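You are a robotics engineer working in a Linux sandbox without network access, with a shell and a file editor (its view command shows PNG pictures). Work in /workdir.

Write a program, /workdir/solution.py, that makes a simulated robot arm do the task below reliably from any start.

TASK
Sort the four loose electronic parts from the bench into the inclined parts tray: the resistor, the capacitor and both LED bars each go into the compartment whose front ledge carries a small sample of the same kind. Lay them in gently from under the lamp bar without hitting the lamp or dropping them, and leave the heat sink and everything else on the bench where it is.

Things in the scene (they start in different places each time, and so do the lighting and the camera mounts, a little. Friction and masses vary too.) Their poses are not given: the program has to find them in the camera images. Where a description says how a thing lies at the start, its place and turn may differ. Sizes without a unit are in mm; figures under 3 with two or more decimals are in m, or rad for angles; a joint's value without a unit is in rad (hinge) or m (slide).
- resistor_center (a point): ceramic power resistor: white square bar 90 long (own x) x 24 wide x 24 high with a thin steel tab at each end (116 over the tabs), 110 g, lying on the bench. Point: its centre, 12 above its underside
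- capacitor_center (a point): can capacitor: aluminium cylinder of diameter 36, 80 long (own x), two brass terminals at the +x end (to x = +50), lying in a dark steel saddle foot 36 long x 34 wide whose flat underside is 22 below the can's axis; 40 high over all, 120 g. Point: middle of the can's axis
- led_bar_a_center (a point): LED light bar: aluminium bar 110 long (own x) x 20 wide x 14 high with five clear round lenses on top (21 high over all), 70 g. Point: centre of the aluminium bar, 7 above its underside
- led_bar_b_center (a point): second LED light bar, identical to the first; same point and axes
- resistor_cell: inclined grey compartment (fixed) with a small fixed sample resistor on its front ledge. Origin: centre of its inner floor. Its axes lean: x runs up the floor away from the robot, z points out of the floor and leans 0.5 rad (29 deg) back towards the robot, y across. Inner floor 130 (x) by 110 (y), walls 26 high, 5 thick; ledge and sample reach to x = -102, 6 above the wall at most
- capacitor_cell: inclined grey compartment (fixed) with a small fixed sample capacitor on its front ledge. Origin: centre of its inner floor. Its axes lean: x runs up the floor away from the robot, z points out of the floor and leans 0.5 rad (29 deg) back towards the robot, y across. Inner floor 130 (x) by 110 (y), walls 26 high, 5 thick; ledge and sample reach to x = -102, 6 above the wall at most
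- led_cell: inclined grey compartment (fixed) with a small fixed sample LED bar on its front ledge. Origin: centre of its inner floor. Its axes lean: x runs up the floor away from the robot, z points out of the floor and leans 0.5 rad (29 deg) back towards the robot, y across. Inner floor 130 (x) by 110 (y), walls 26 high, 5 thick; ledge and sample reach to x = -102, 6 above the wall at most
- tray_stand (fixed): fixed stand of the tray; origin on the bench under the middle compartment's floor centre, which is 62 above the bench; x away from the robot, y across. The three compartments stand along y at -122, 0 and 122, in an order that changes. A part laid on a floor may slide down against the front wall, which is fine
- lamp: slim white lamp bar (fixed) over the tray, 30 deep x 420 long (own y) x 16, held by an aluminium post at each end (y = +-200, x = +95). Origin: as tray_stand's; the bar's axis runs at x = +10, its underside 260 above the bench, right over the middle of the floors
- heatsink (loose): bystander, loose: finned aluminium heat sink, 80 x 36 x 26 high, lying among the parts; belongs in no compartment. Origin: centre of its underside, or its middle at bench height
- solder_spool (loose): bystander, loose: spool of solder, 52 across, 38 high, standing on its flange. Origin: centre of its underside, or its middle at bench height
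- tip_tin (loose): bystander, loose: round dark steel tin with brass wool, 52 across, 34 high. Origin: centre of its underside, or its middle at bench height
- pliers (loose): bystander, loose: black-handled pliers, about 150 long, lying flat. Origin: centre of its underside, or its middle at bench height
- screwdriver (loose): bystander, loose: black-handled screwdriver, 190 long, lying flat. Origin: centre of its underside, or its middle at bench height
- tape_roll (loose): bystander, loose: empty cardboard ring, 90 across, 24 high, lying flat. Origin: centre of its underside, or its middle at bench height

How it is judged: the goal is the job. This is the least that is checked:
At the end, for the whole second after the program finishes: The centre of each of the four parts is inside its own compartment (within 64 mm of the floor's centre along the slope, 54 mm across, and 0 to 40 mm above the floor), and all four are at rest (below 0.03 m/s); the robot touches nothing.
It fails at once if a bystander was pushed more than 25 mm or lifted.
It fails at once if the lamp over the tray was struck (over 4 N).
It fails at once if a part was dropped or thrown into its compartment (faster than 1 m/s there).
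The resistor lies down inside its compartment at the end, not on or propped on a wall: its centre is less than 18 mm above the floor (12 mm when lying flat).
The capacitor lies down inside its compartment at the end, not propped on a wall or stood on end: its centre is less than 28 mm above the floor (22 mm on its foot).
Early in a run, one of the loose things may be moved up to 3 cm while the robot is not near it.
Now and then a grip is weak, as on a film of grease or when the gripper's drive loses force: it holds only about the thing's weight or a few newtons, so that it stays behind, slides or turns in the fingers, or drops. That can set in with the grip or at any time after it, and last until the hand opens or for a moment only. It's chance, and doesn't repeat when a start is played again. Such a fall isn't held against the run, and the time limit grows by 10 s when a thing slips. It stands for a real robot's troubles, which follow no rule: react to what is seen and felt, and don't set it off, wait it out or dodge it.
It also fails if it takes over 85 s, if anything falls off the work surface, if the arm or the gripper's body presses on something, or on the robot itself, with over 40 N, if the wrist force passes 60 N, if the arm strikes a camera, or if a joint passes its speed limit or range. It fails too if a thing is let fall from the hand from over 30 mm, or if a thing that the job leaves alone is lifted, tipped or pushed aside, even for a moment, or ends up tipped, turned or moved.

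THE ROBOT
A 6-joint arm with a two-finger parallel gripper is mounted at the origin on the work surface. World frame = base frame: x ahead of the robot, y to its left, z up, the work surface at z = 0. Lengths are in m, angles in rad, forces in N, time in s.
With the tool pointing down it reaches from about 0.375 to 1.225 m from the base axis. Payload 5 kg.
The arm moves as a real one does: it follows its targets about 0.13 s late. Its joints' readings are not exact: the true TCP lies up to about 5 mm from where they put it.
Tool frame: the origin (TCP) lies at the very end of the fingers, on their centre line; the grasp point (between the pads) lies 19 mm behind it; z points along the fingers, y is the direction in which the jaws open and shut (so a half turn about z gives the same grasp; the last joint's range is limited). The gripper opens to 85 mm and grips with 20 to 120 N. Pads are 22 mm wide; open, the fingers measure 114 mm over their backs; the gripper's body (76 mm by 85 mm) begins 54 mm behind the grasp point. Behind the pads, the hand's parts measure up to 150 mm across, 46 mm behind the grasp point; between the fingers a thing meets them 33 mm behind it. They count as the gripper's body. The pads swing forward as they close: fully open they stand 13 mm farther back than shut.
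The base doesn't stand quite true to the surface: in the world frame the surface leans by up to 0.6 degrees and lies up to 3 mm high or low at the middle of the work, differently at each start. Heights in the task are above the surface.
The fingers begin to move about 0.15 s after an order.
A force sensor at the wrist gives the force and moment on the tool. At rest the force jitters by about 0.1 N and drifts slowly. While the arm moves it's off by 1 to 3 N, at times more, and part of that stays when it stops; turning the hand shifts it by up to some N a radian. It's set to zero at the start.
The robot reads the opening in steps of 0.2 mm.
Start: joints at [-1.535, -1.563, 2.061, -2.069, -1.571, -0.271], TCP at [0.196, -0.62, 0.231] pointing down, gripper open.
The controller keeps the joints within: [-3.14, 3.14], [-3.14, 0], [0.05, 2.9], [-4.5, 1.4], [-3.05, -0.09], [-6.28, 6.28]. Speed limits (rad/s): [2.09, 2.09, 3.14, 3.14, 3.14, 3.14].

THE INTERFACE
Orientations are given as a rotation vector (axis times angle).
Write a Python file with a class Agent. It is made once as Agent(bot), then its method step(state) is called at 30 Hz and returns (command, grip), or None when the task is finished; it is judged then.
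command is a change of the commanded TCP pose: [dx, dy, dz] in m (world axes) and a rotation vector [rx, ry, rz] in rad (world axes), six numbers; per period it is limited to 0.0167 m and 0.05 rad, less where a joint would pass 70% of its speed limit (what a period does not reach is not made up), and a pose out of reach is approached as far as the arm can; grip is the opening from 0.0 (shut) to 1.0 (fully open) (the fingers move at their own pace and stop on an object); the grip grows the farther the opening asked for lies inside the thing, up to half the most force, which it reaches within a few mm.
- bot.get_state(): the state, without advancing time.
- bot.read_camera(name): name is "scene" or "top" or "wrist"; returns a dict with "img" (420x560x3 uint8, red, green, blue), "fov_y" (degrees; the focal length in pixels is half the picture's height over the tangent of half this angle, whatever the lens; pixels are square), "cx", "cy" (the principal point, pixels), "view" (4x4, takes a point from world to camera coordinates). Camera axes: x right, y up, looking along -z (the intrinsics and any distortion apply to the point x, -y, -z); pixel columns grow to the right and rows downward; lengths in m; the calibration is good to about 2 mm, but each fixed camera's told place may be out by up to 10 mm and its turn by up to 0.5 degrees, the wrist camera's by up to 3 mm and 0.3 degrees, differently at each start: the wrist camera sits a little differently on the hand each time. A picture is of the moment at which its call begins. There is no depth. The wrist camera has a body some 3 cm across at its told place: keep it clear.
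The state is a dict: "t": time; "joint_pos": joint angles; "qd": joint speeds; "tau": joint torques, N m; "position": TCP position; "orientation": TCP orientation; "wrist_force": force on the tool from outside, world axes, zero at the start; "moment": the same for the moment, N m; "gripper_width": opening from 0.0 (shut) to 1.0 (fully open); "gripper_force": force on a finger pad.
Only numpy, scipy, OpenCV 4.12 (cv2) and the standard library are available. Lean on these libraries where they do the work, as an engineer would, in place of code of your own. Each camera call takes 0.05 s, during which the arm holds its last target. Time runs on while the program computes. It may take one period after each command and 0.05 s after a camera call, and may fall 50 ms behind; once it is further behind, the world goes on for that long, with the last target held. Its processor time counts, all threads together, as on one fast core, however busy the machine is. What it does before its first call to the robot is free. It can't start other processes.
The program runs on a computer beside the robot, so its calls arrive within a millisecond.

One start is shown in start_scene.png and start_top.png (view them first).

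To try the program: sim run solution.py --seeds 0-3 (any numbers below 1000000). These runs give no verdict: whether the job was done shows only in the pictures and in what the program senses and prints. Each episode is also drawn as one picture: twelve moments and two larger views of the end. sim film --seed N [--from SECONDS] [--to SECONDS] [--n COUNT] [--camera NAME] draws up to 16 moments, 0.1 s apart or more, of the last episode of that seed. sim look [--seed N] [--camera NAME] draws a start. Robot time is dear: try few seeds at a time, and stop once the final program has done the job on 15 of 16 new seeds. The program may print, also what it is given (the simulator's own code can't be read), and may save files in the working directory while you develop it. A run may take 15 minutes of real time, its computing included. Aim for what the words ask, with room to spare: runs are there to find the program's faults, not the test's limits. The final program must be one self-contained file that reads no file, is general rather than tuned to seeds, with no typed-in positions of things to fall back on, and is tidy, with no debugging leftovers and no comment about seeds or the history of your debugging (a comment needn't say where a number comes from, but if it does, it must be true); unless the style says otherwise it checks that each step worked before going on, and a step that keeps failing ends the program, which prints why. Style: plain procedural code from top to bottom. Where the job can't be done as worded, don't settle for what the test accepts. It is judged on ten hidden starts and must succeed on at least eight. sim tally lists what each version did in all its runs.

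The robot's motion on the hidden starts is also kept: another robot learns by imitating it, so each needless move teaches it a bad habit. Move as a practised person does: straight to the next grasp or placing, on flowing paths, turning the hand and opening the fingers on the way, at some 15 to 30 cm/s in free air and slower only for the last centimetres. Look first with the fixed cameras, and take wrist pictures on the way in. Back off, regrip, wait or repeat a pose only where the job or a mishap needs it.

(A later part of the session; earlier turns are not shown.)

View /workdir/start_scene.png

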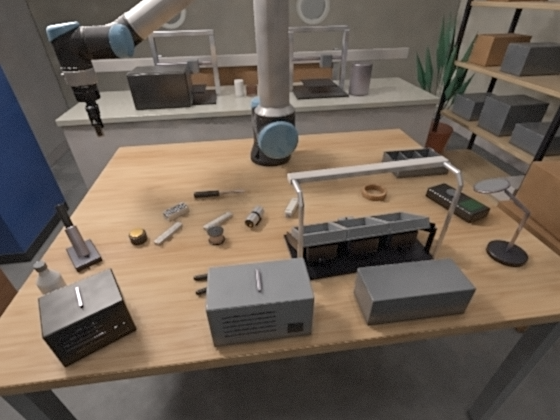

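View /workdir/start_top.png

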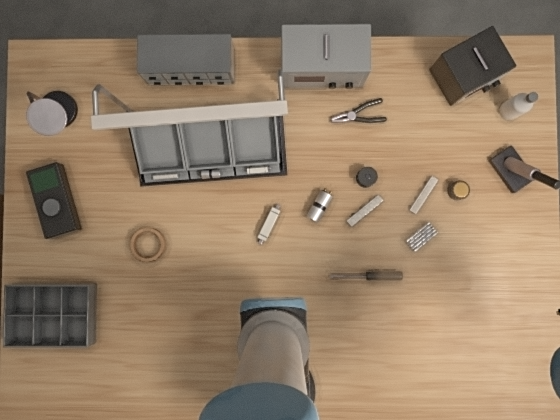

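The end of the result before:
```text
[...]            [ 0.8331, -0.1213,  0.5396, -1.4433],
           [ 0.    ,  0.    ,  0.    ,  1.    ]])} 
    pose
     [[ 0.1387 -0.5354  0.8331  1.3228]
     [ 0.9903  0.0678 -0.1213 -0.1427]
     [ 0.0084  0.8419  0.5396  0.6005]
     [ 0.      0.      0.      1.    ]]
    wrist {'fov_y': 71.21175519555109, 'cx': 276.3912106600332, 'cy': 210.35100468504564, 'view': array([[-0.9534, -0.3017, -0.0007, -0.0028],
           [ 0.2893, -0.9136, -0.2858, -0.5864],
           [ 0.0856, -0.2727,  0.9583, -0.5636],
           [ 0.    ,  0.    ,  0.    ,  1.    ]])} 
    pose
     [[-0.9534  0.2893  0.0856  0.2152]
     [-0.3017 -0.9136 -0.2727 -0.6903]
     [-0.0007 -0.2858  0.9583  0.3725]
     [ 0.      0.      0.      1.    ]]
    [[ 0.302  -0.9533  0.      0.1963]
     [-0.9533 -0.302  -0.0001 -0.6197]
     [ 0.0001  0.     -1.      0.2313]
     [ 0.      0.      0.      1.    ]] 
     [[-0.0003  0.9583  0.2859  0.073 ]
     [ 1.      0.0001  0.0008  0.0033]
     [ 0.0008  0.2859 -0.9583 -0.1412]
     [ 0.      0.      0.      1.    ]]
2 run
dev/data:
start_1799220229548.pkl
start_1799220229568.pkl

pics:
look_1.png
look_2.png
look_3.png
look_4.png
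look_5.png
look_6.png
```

```bash
cd /workdir; for s in $(seq 0 39); do f=$(sim look --seed $s --camera top | cut -d' ' -f2); mv $f dev/data/top_$s.png; done; python3 -c "
import cv2,numpy as np
I=[cv2.imread(f'dev/data/top_{i}.png')[60:330,50:500] for i in range(4,24)]
cv2.imwrite('m.png',np.vstack([np.hstack(I[k:k+4]) for k in range(0,20,4)]))
I=[cv2.resize(cv2.imread(f'dev/data/top_{i}.png')[80:290,60:440],None,fx=4,fy=4,interpolation=cv2.INTER_CUBIC) for i in (0,2)]
cv2.imwrite('m2.png',np.vstack(I))
"
```

View /workdir/m.png

View /workdir/m2.png

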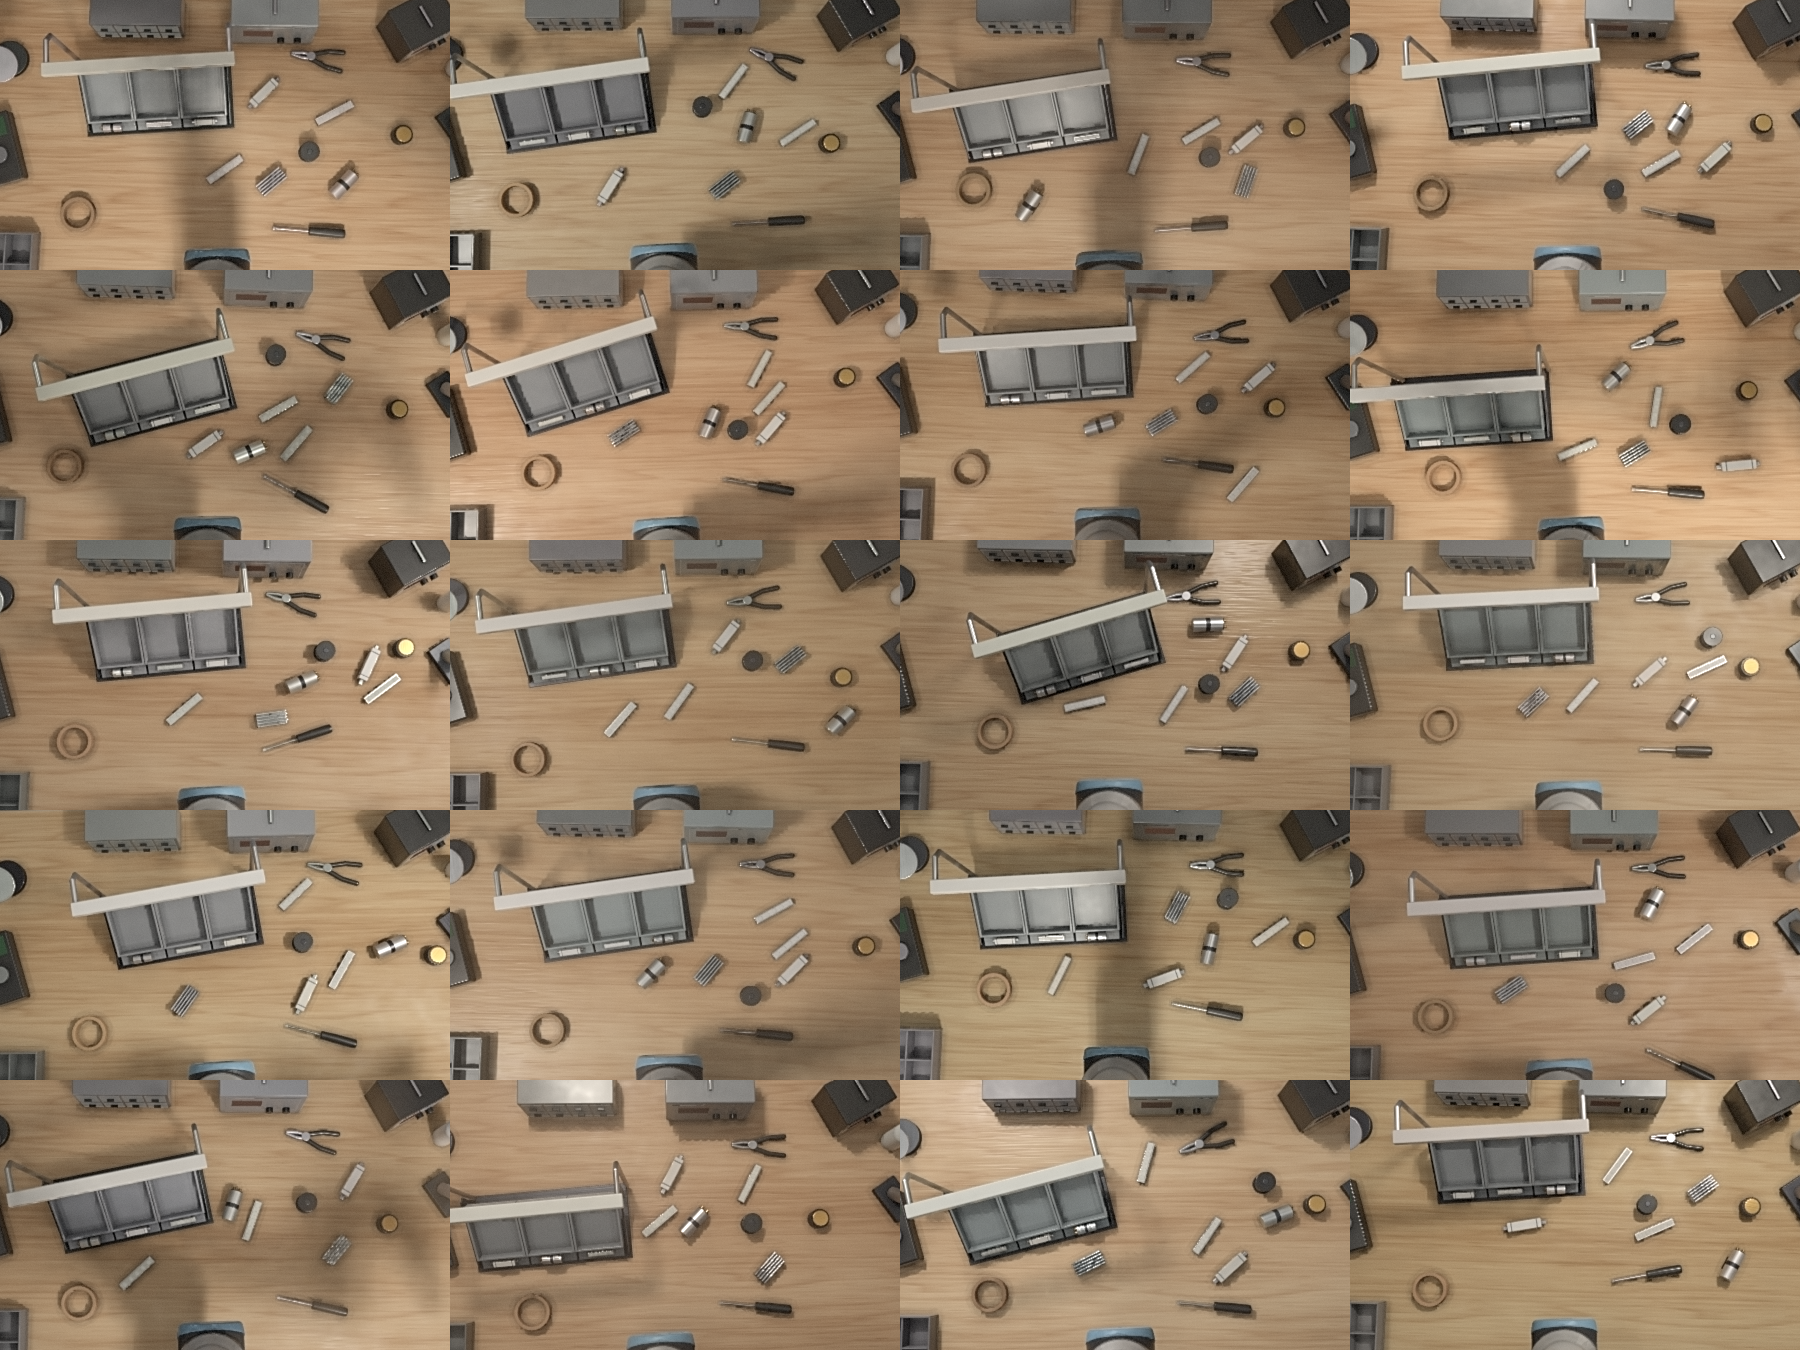

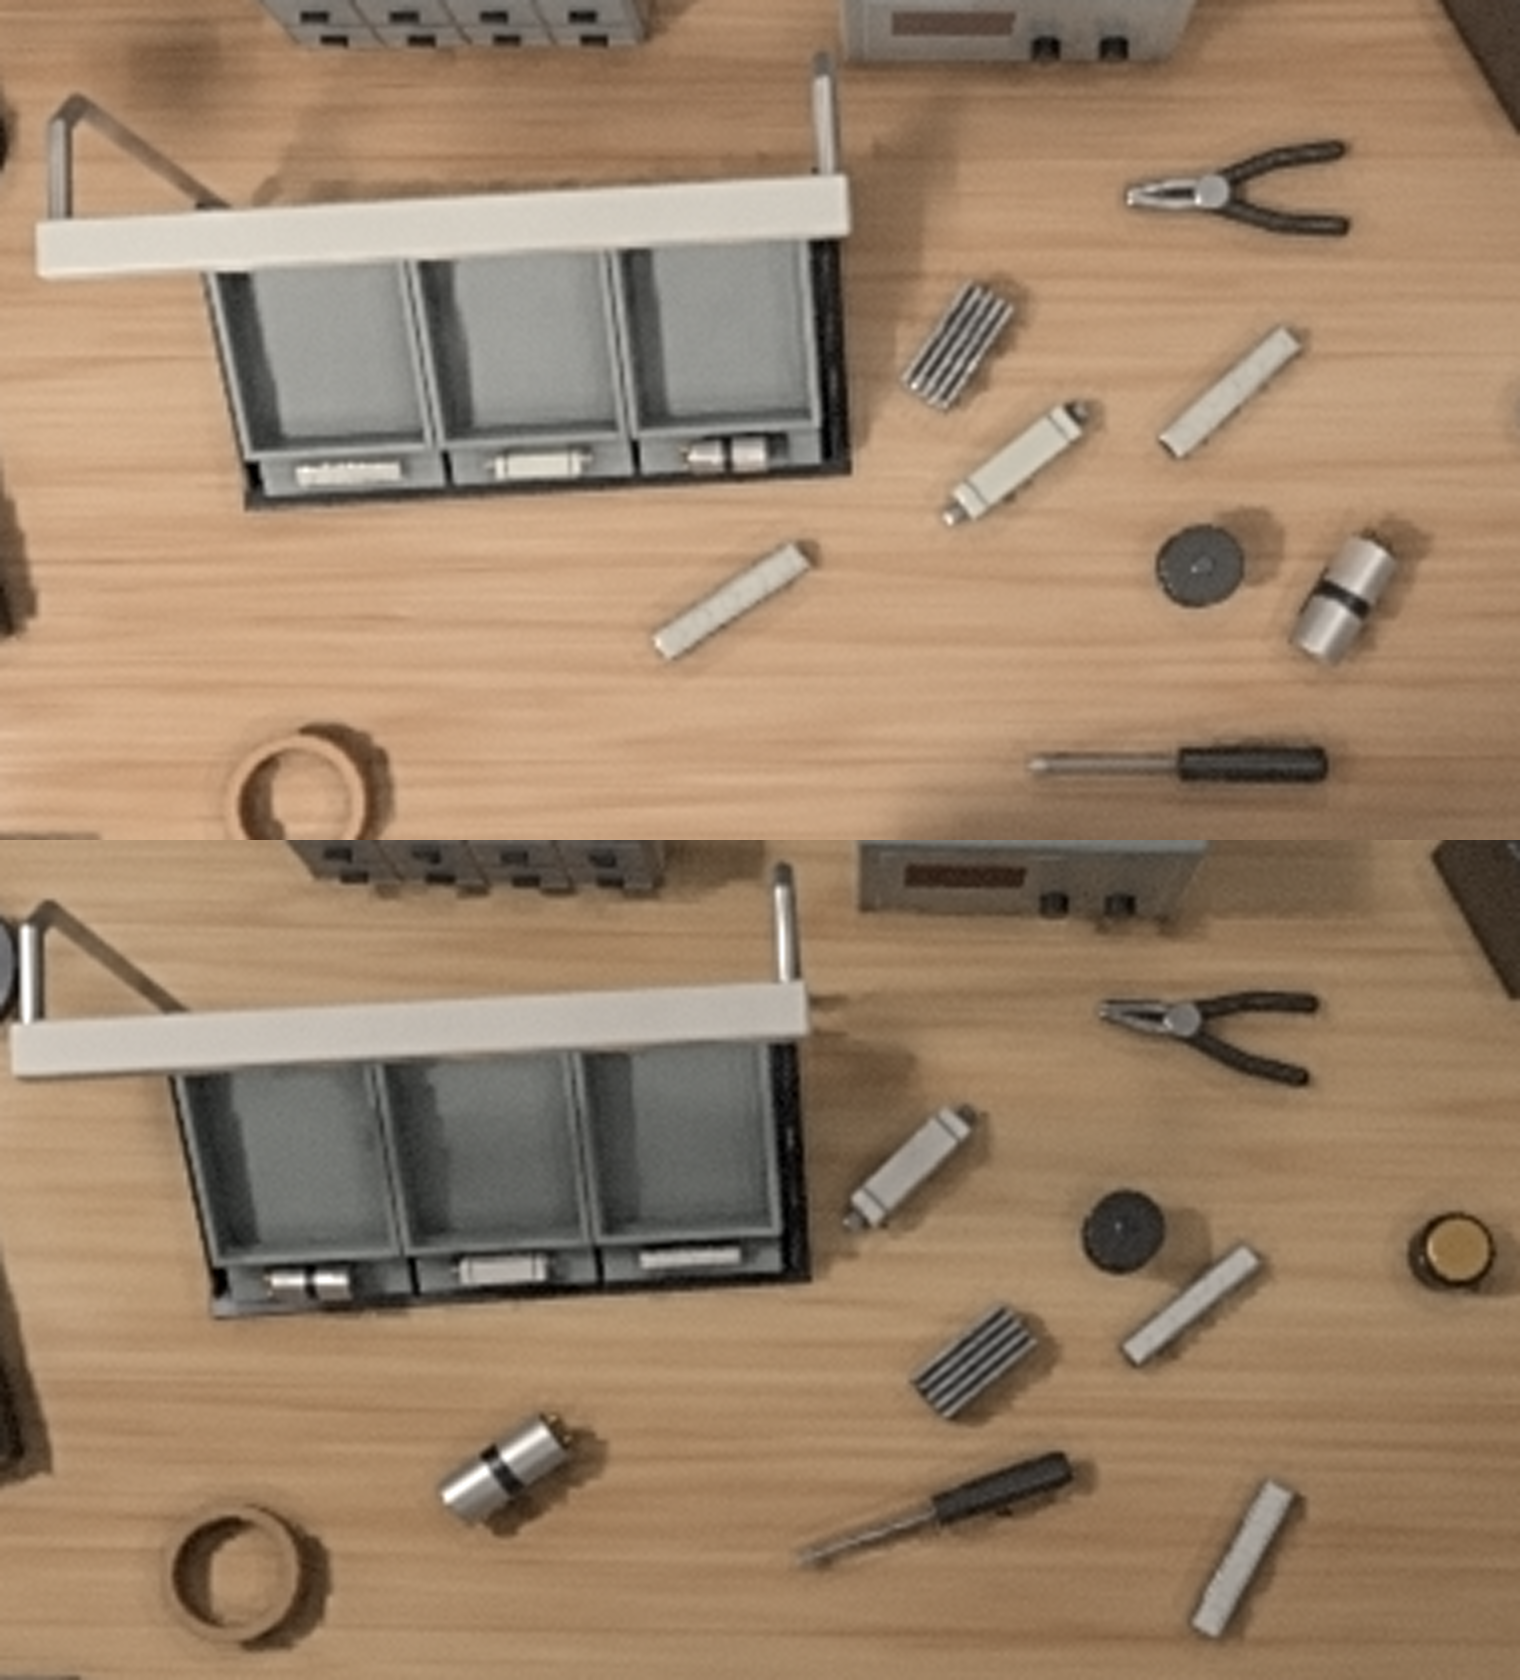

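```bash
cd /workdir; cat > dev/a.py <<'E'
import numpy as np,pickle,glob,cv2
np.set_printoptions(precision=4,suppress=True,linewidth=150)
d=pickle.load(open(sorted(glob.glob('dev/data/start_*'))[0],'rb'))
q=d['st']['joint_pos']
T=np.diag([-1.,-1,1,1])
for qi,di,a,al in zip(q,[.1807,0,0,.17415,.11985,.11655],[0,-.6127,-.57155,0,0,0],[np.pi/2,0,0,np.pi/2,-np.pi/2,0]):
    c,s,ca,sa=np.cos(qi),np.sin(qi),np.cos(al),np.sin(al)
    T=T@np.array([[c,-s*ca,s*sa,a*c],[s,c*ca,-c*sa,a*s],[0,sa,ca,di],[0,0,0,1]]);print(T[:3,3])
print(T)
c=d['top'];P=np.linalg.inv(c['view']);f=210/np.tan(np.radians(c['fov_y']/2))
def bp(u,v,z):
    r=P[:3,:3]@[(u-c['cx'])/f,-(v-c['cy'])/f,-1];return P[:3,3]+r*(z-P[2,3])/r[2]
for n,(u,v,z) in dict(res=(1015,462,.024),led1=(733,600,.014),led2=(1230,392,.014),cap=(1345,598,.022),l0=(40,248,.276),l1=(848,203,.276),cape=(1372,545,.022),rese=(1070,415,.024),led1e=(802,552,.014)).items(): print(n,bp(u/4+60-.4,v/4+80-.4,z))
out=[]
for i in (0,6,14,15,18,21,22,23):
    im=cv2.imread(f'dev/data/top_{i}.png').astype(np.float32)[60:330,50:500]
    s=(im[...,2]-im[...,0])/(im[...,2]+im[...,0]+10)
    out.append(np.clip(s*600+40,0,255))
cv2.imwrite('m.png',np.vstack([np.hstack(out[k:k+4]) for k in (0,4)]))
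E
python3 dev/a.py
```

View /workdir/m.png

```text
[0.     0.     0.1807]
[ 0.0002 -0.0046  0.7934]
[ 0.0181 -0.5064  0.5204]
[ 0.1922 -0.5002  0.5204]
[ 0.1965 -0.62    0.5204]
[ 0.1965 -0.62    0.4039]
[[-0.9533 -0.302   0.      0.1965]
 [-0.302   0.9533 -0.0001 -0.62  ]
 [ 0.     -0.0001 -1.      0.4039]
 [ 0.      0.      0.      1.    ]]
res [ 0.5295 -0.1023  0.024 ]
led1 [0.4428 0.0856 0.014 ]
led2 [ 0.5748 -0.2474  0.014 ]
cap [ 0.4355 -0.3163  0.022 ]
l0 [0.6223 0.4259 0.276 ]
l1 [ 0.6375 -0.0018  0.276 ]
cape [ 0.47   -0.3355  0.022 ]
rese [ 0.56   -0.1394  0.024 ]
led1e [0.4737 0.0395 0.014 ]
[ WARN:0@0.073] global loadsave.cpp:1063 imwrite_ Unsupported depth image for selected encoder is fallbacked to CV_8U.
```

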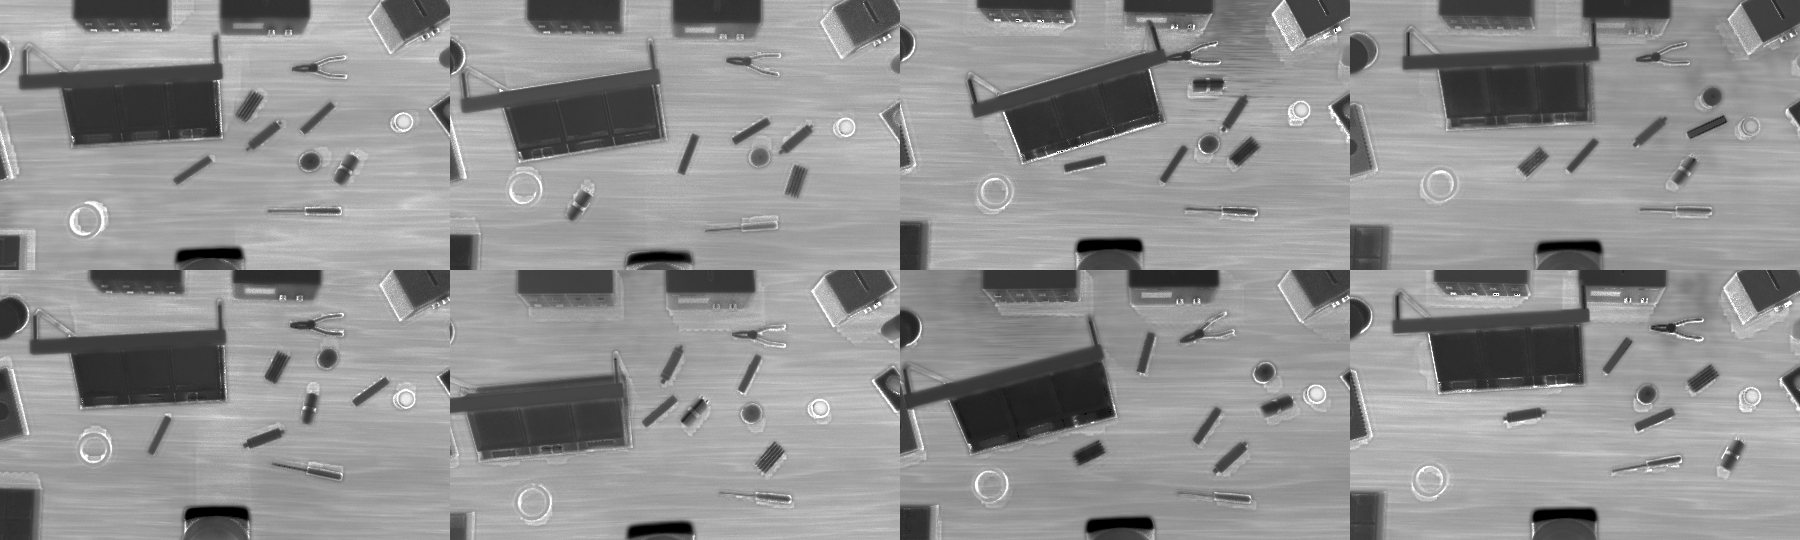

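```bash
cd /workdir; cat > dev/probe1.py <<'E'
import numpy as np, pickle, time
from scipy.spatial.transform import Rotation as Ro
np.set_printoptions(precision=4,suppress=True,linewidth=150)
def rot(p): return Ro.from_euler('ZYX',[p[3],p[4],np.pi+p[5]])
class Agent:
    def __init__(s,bot): s.bot=bot; s.g=s.run(); s.pics=[]; s.log=[]; s.grip=1.
    def step(s,st):
        s.st=st; s.log.append(dict(st,cmd=getattr(s,'p',None),grip=s.grip))
        r=next(s.g,None)
        if r is None: pickle.dump((s.pics,s.log),open('/workdir/dev/data/probe1.pkl','wb'))
        return r
    def snap(s,tag,n='wrist'):
        st=s.bot.get_state(); s.pics.append((tag,n,s.bot.read_camera(n),st))
    def go(s,q,T,snaps=(),stop=None):
        q=np.array(q,float);p0=s.p.copy();N=int(T*30)
        for i in range(1,N+1):
            u=i/N;p=p0+(q-p0)*(3*u*u-2*u**3)
            c=np.r_[p[:3]-s.p[:3],(rot(p)*rot(s.p).inv()).as_rotvec()];s.p=p
            yield c,s.grip
            if any(int(k*N)==i for k in snaps): s.snap('mv')
            if stop and stop(): return
    def run(s):
        R=Ro.from_rotvec(s.st['orientation']).as_matrix()
        s.p=np.r_[s.st['position'],np.arctan2(R[1,0],R[0,0])+2*np.pi,0,0]
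        s.snap('start');s.snap('start','top')
        s.grip=.6
        yield from s.go([.4355,-.3163,.11,np.pi-.51,0,0],2.6,(.8,.9))
        yield from s.go(s.p,.3); s.snap('cap')
        yield from s.go([.5748,-.2474,.09,np.pi-.85,0,0],.9)
        yield from s.go(s.p,.3); s.snap('led')
        yield from s.go([.5295,-.1023,.10,np.pi-.88,0,0],.9)
        yield from s.go(s.p,.3); s.snap('res')
        yield from s.go([.5295,-.1023,.02,np.pi-.88,0,0],.8,(.6,))
        yield from s.go(s.p,.3); s.snap('res');s.snap('res','scene')
        f0=s.st['wrist_force'].copy()
        yield from s.go([.5295,-.1023,-.015,np.pi-.88,0,0],1.5,stop=lambda:s.st['wrist_force'][2]-f0[2]>4)
        print('touch',s.st['position'],s.p,s.st['wrist_force'])
        z=s.st['position'][2]+.006
        yield from s.go([.5295,-.1023,z,np.pi-.88,0,0],.3)
        s.grip=0.1
        yield from s.go(s.p,.9); s.snap('held')
        print(s.st)
        yield from s.go([.5,-.08,.12,np.pi-.7,0,0],.8); s.snap('held')
        a=.035
        def cell(x,y,z):
            X=x*np.cos(.5)-z*np.sin(.5);Z=.062+x*np.sin(.5)+z*np.cos(.5)
            return [.62+X*np.cos(a)-y*np.sin(a),.212+X*np.sin(a)+y*np.cos(a),Z,np.pi+a,.5,0]
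        yield from s.go(cell(-.03,0,.11),1.6,(.5,.7,.85))
        yield from s.go(s.p,.3); s.snap('tray');s.snap('tray','scene');s.snap('tray','top')
        yield from s.go(cell(0,0,.05),.7)
        yield from s.go(s.p,.3); s.snap('tray')
        f0=s.st['wrist_force'].copy()
        yield from s.go(cell(0,0,-.008),2,stop=lambda:np.linalg.norm(s.st['wrist_force']-f0)>5)
        print('touch',s.st['position'],s.p,s.st['wrist_force'])
        s.snap('in');s.snap('in','scene')
        s.grip=.42
        yield from s.go(s.p,.6); s.snap('open')
        yield from s.go(cell(-.02,0,.1),.8); s.snap('out')
E
sim run dev/probe1.py --seeds 0; python3 -c "
import pickle,cv2,numpy as np
P,L=pickle.load(open('dev/data/probe1.pkl','rb'))
I=[cv2.putText(np.ascontiguousarray(p[2]['img'][...,::-1]),f'{i} {p[0]}',(5,20),0,.7,(0,255,0),2) for i,p in enumerate(P)]
print(len(I));I+=[I[0]*0]*9
cv2.imwrite('m.png',np.vstack([np.hstack(I[k:k+3]) for k in (2,5,8)]))
cv2.imwrite('m2.png',np.vstack([np.hstack(I[k:k+3]) for k in (11,14,17,20)]))
"
```

View /workdir/m.png

View /workdir/m2.png

```text
seed 0: stopped at 7.88 s: the force at the wrist passed 60 N (7.88 s)
  peaks (forces smoothed over 0.04 s; joint_speed as a share of its limit): {'wrist_N': 74.4, 'joint_speed': 0.54}
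  printed:
    touch [ 0.5298 -0.1024 -0.0005] [ 0.5295 -0.1023 -0.0049  2.2616  0.      0.    ] [-37.8939  17.2071  93.6655]
seed 0 drawn, picture: /workdir/pics/film_3_0.png
1 run
Traceback (most recent call last):
  File "<string>", line 3, in <module>
    P,L=pickle.load(open('dev/data/probe1.pkl','rb'))
                    ~~~~^^^^^^^^^^^^^^^^^^^^^^^^^^^^
FileNotFoundError: [Errno 2] No such file or directory: 'dev/data/probe1.pkl'
```

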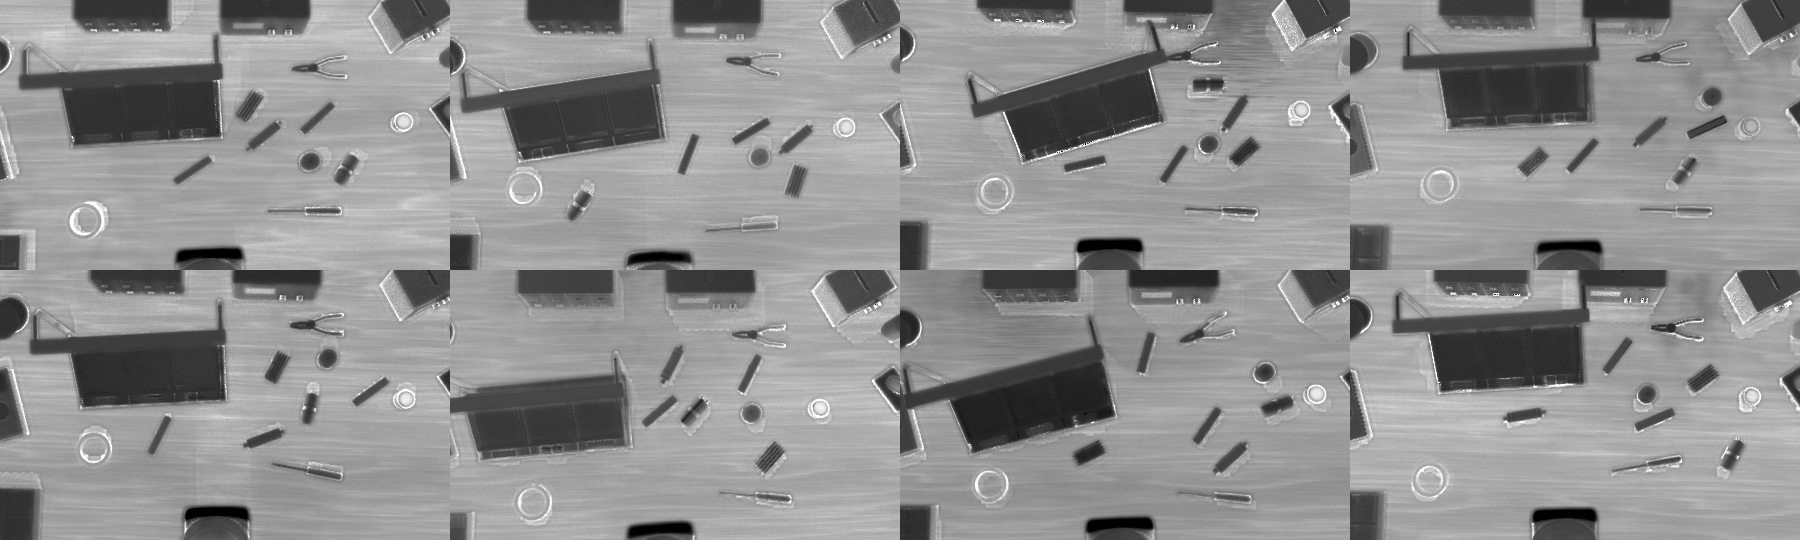

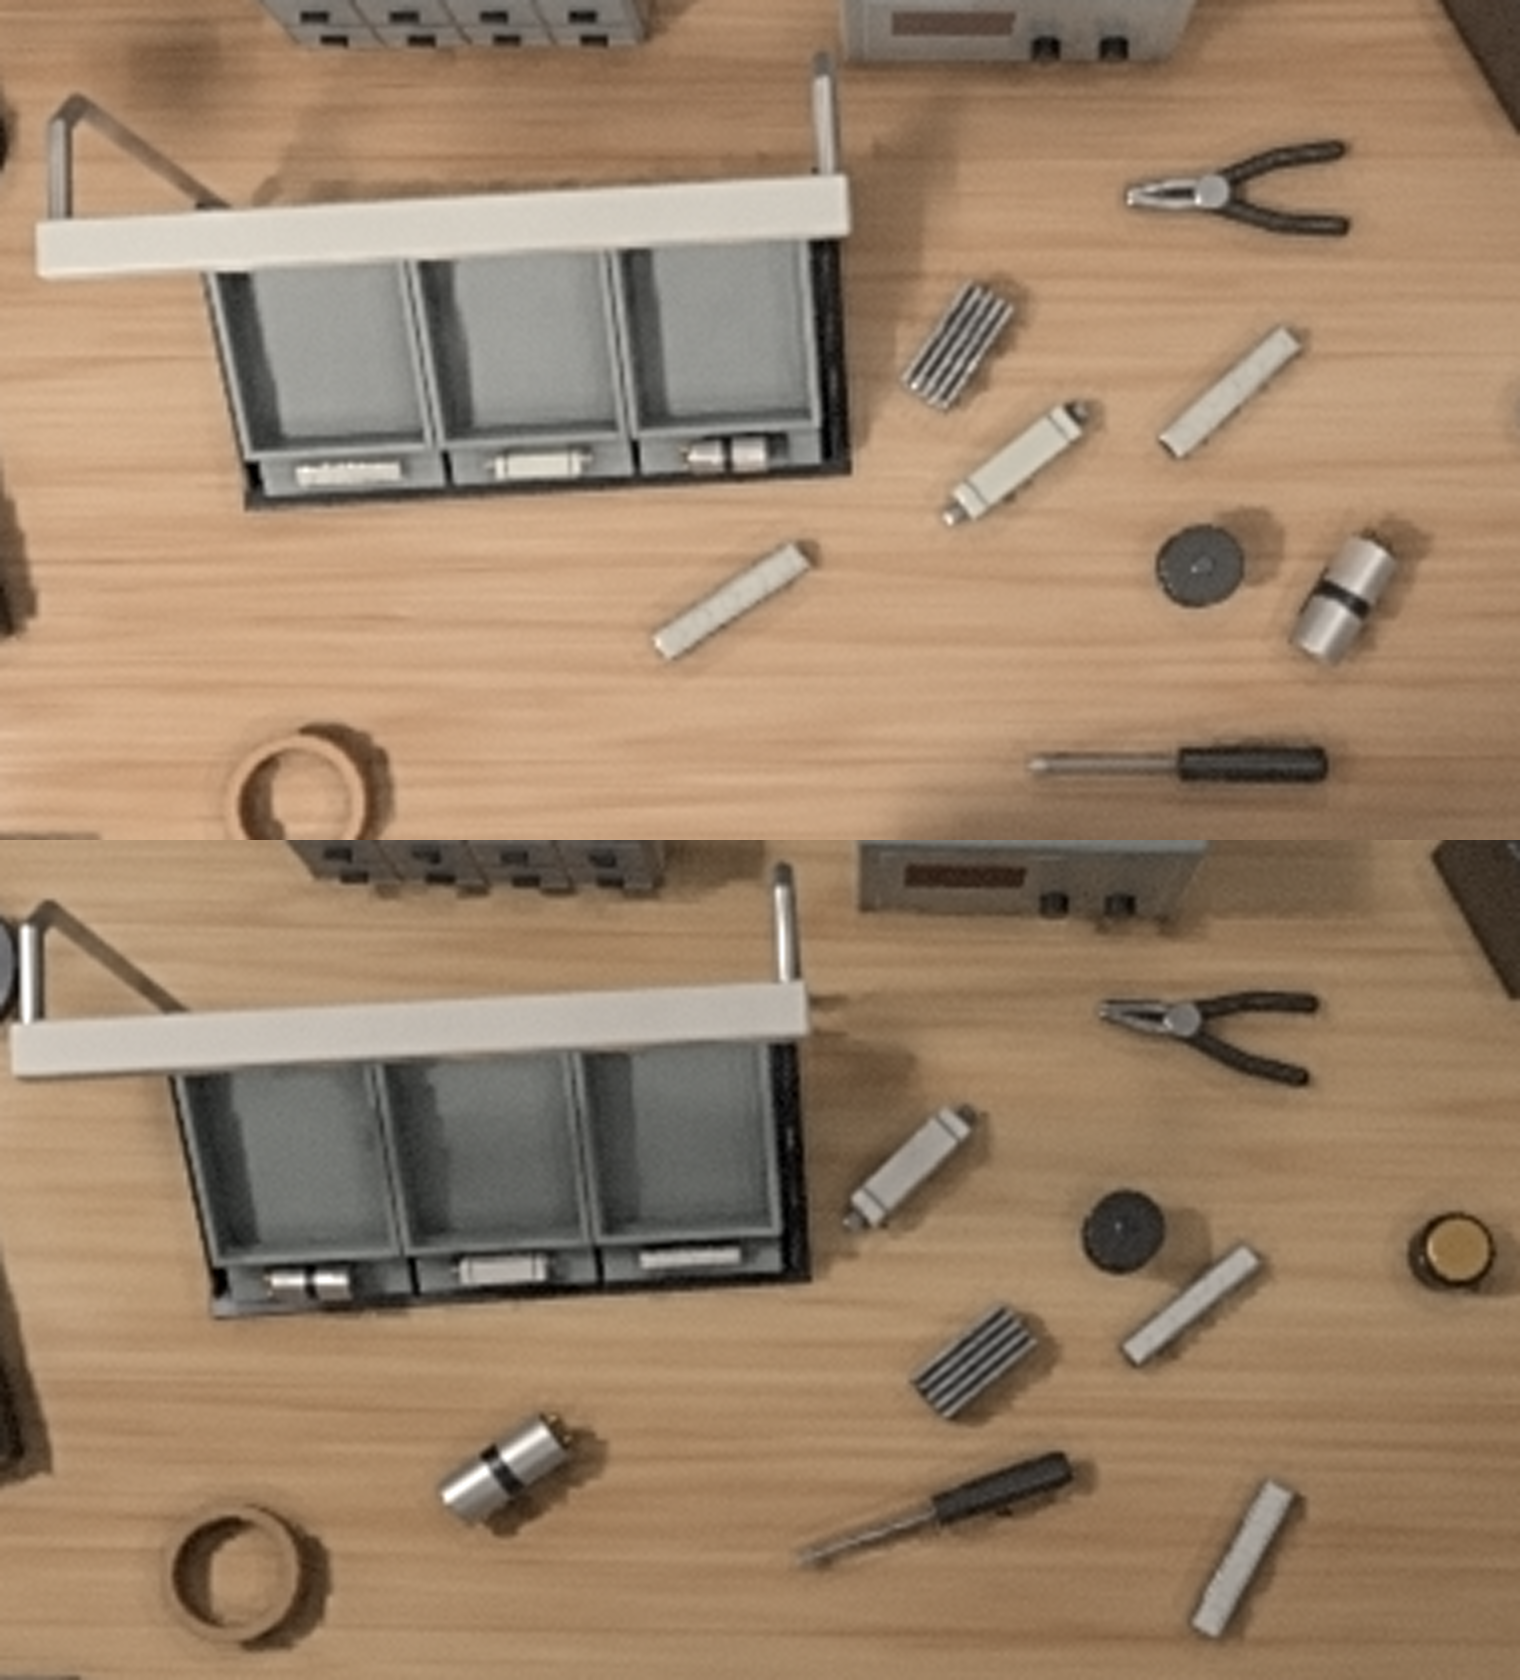

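```bash
cd /workdir; python3 - <<'E'
s=open('dev/probe1.py').read()
a=s.index("        f0=s.st['wrist_force'].copy()");b=s.index("        yield from s.go([.5295,-.1023,z")
s=s[:a]+"        z=.009\n"+s[b:]
s=s.replace("cell(0,0,-.008),2,stop=lambda:np.linalg.norm(s.st['wrist_force']-f0)>5","cell(0,0,.02),.8")
s=s.replace("s.pics.append((tag,n,s.bot.read_camera(n),st))","s.pics.append((tag,n,s.bot.read_camera(n),st)); pickle.dump((s.pics,s.log),open('/workdir/dev/data/probe1.pkl','wb'))")
open('dev/probe1.py','w').write(s)
E
sim run dev/probe1.py --seeds 0; python3 -c "
import pickle,cv2,numpy as np
P,L=pickle.load(open('dev/data/probe1.pkl','rb'))
I=[cv2.putText(np.ascontiguousarray(p[2]['img'][...,::-1]),f'{i} {p[0]}',(5,20),0,.7,(0,255,0),2) for i,p in enumerate(P)]
print(len(I));I+=[I[0]*0]*19
cv2.imwrite('m.png',np.vstack([np.hstack(I[k:k+3]) for k in (2,5,8)]))
cv2.imwrite('m2.png',np.vstack([np.hstack(I[k:k+3]) for k in (11,14,17,20)]))
"
```

View /workdir/m.png

View /workdir/m2.png

```text
seed 0: ran (15.95 s)
  peaks (forces smoothed over 0.04 s; joint_speed as a share of its limit): {'wrist_N': 29.74, 'joint_speed': 0.54}
  printed:
    {'t': 8.1, 'joint_pos': array([-0.5194, -1.4176,  2.4412, -2.5953, -1.5707,  3.5022]), 'qd': array([-0.0004,  0.0006, -0.0004,  0.    , -0.0008,  0.0004]), 'tau': array([ -0.4323, -37.1383, -23.9272,  -3.4911,  -0.0082,   0.0003]), 'position': array([ 0.5299, -0.1025,  0.0093]), 'orientation': array([ 1.3378,  2.8416, -0.    ]), 'wrist_force': array([-0.689 , -0.3954,  7.4786]), 'moment': array([0.0949, 0.2316, 0.0141]), 'gripper_force': 55.36713047884405, 'gripper_width': 0.27313817330210777}
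    touch [0.607  0.2116 0.08  ] [0.6104 0.2117 0.0796 3.1766 0.5    0.    ] [-27.7899  -3.3777   4.1067]
seed 0 drawn, picture: /workdir/pics/film_4_0.png
1 run
23
```

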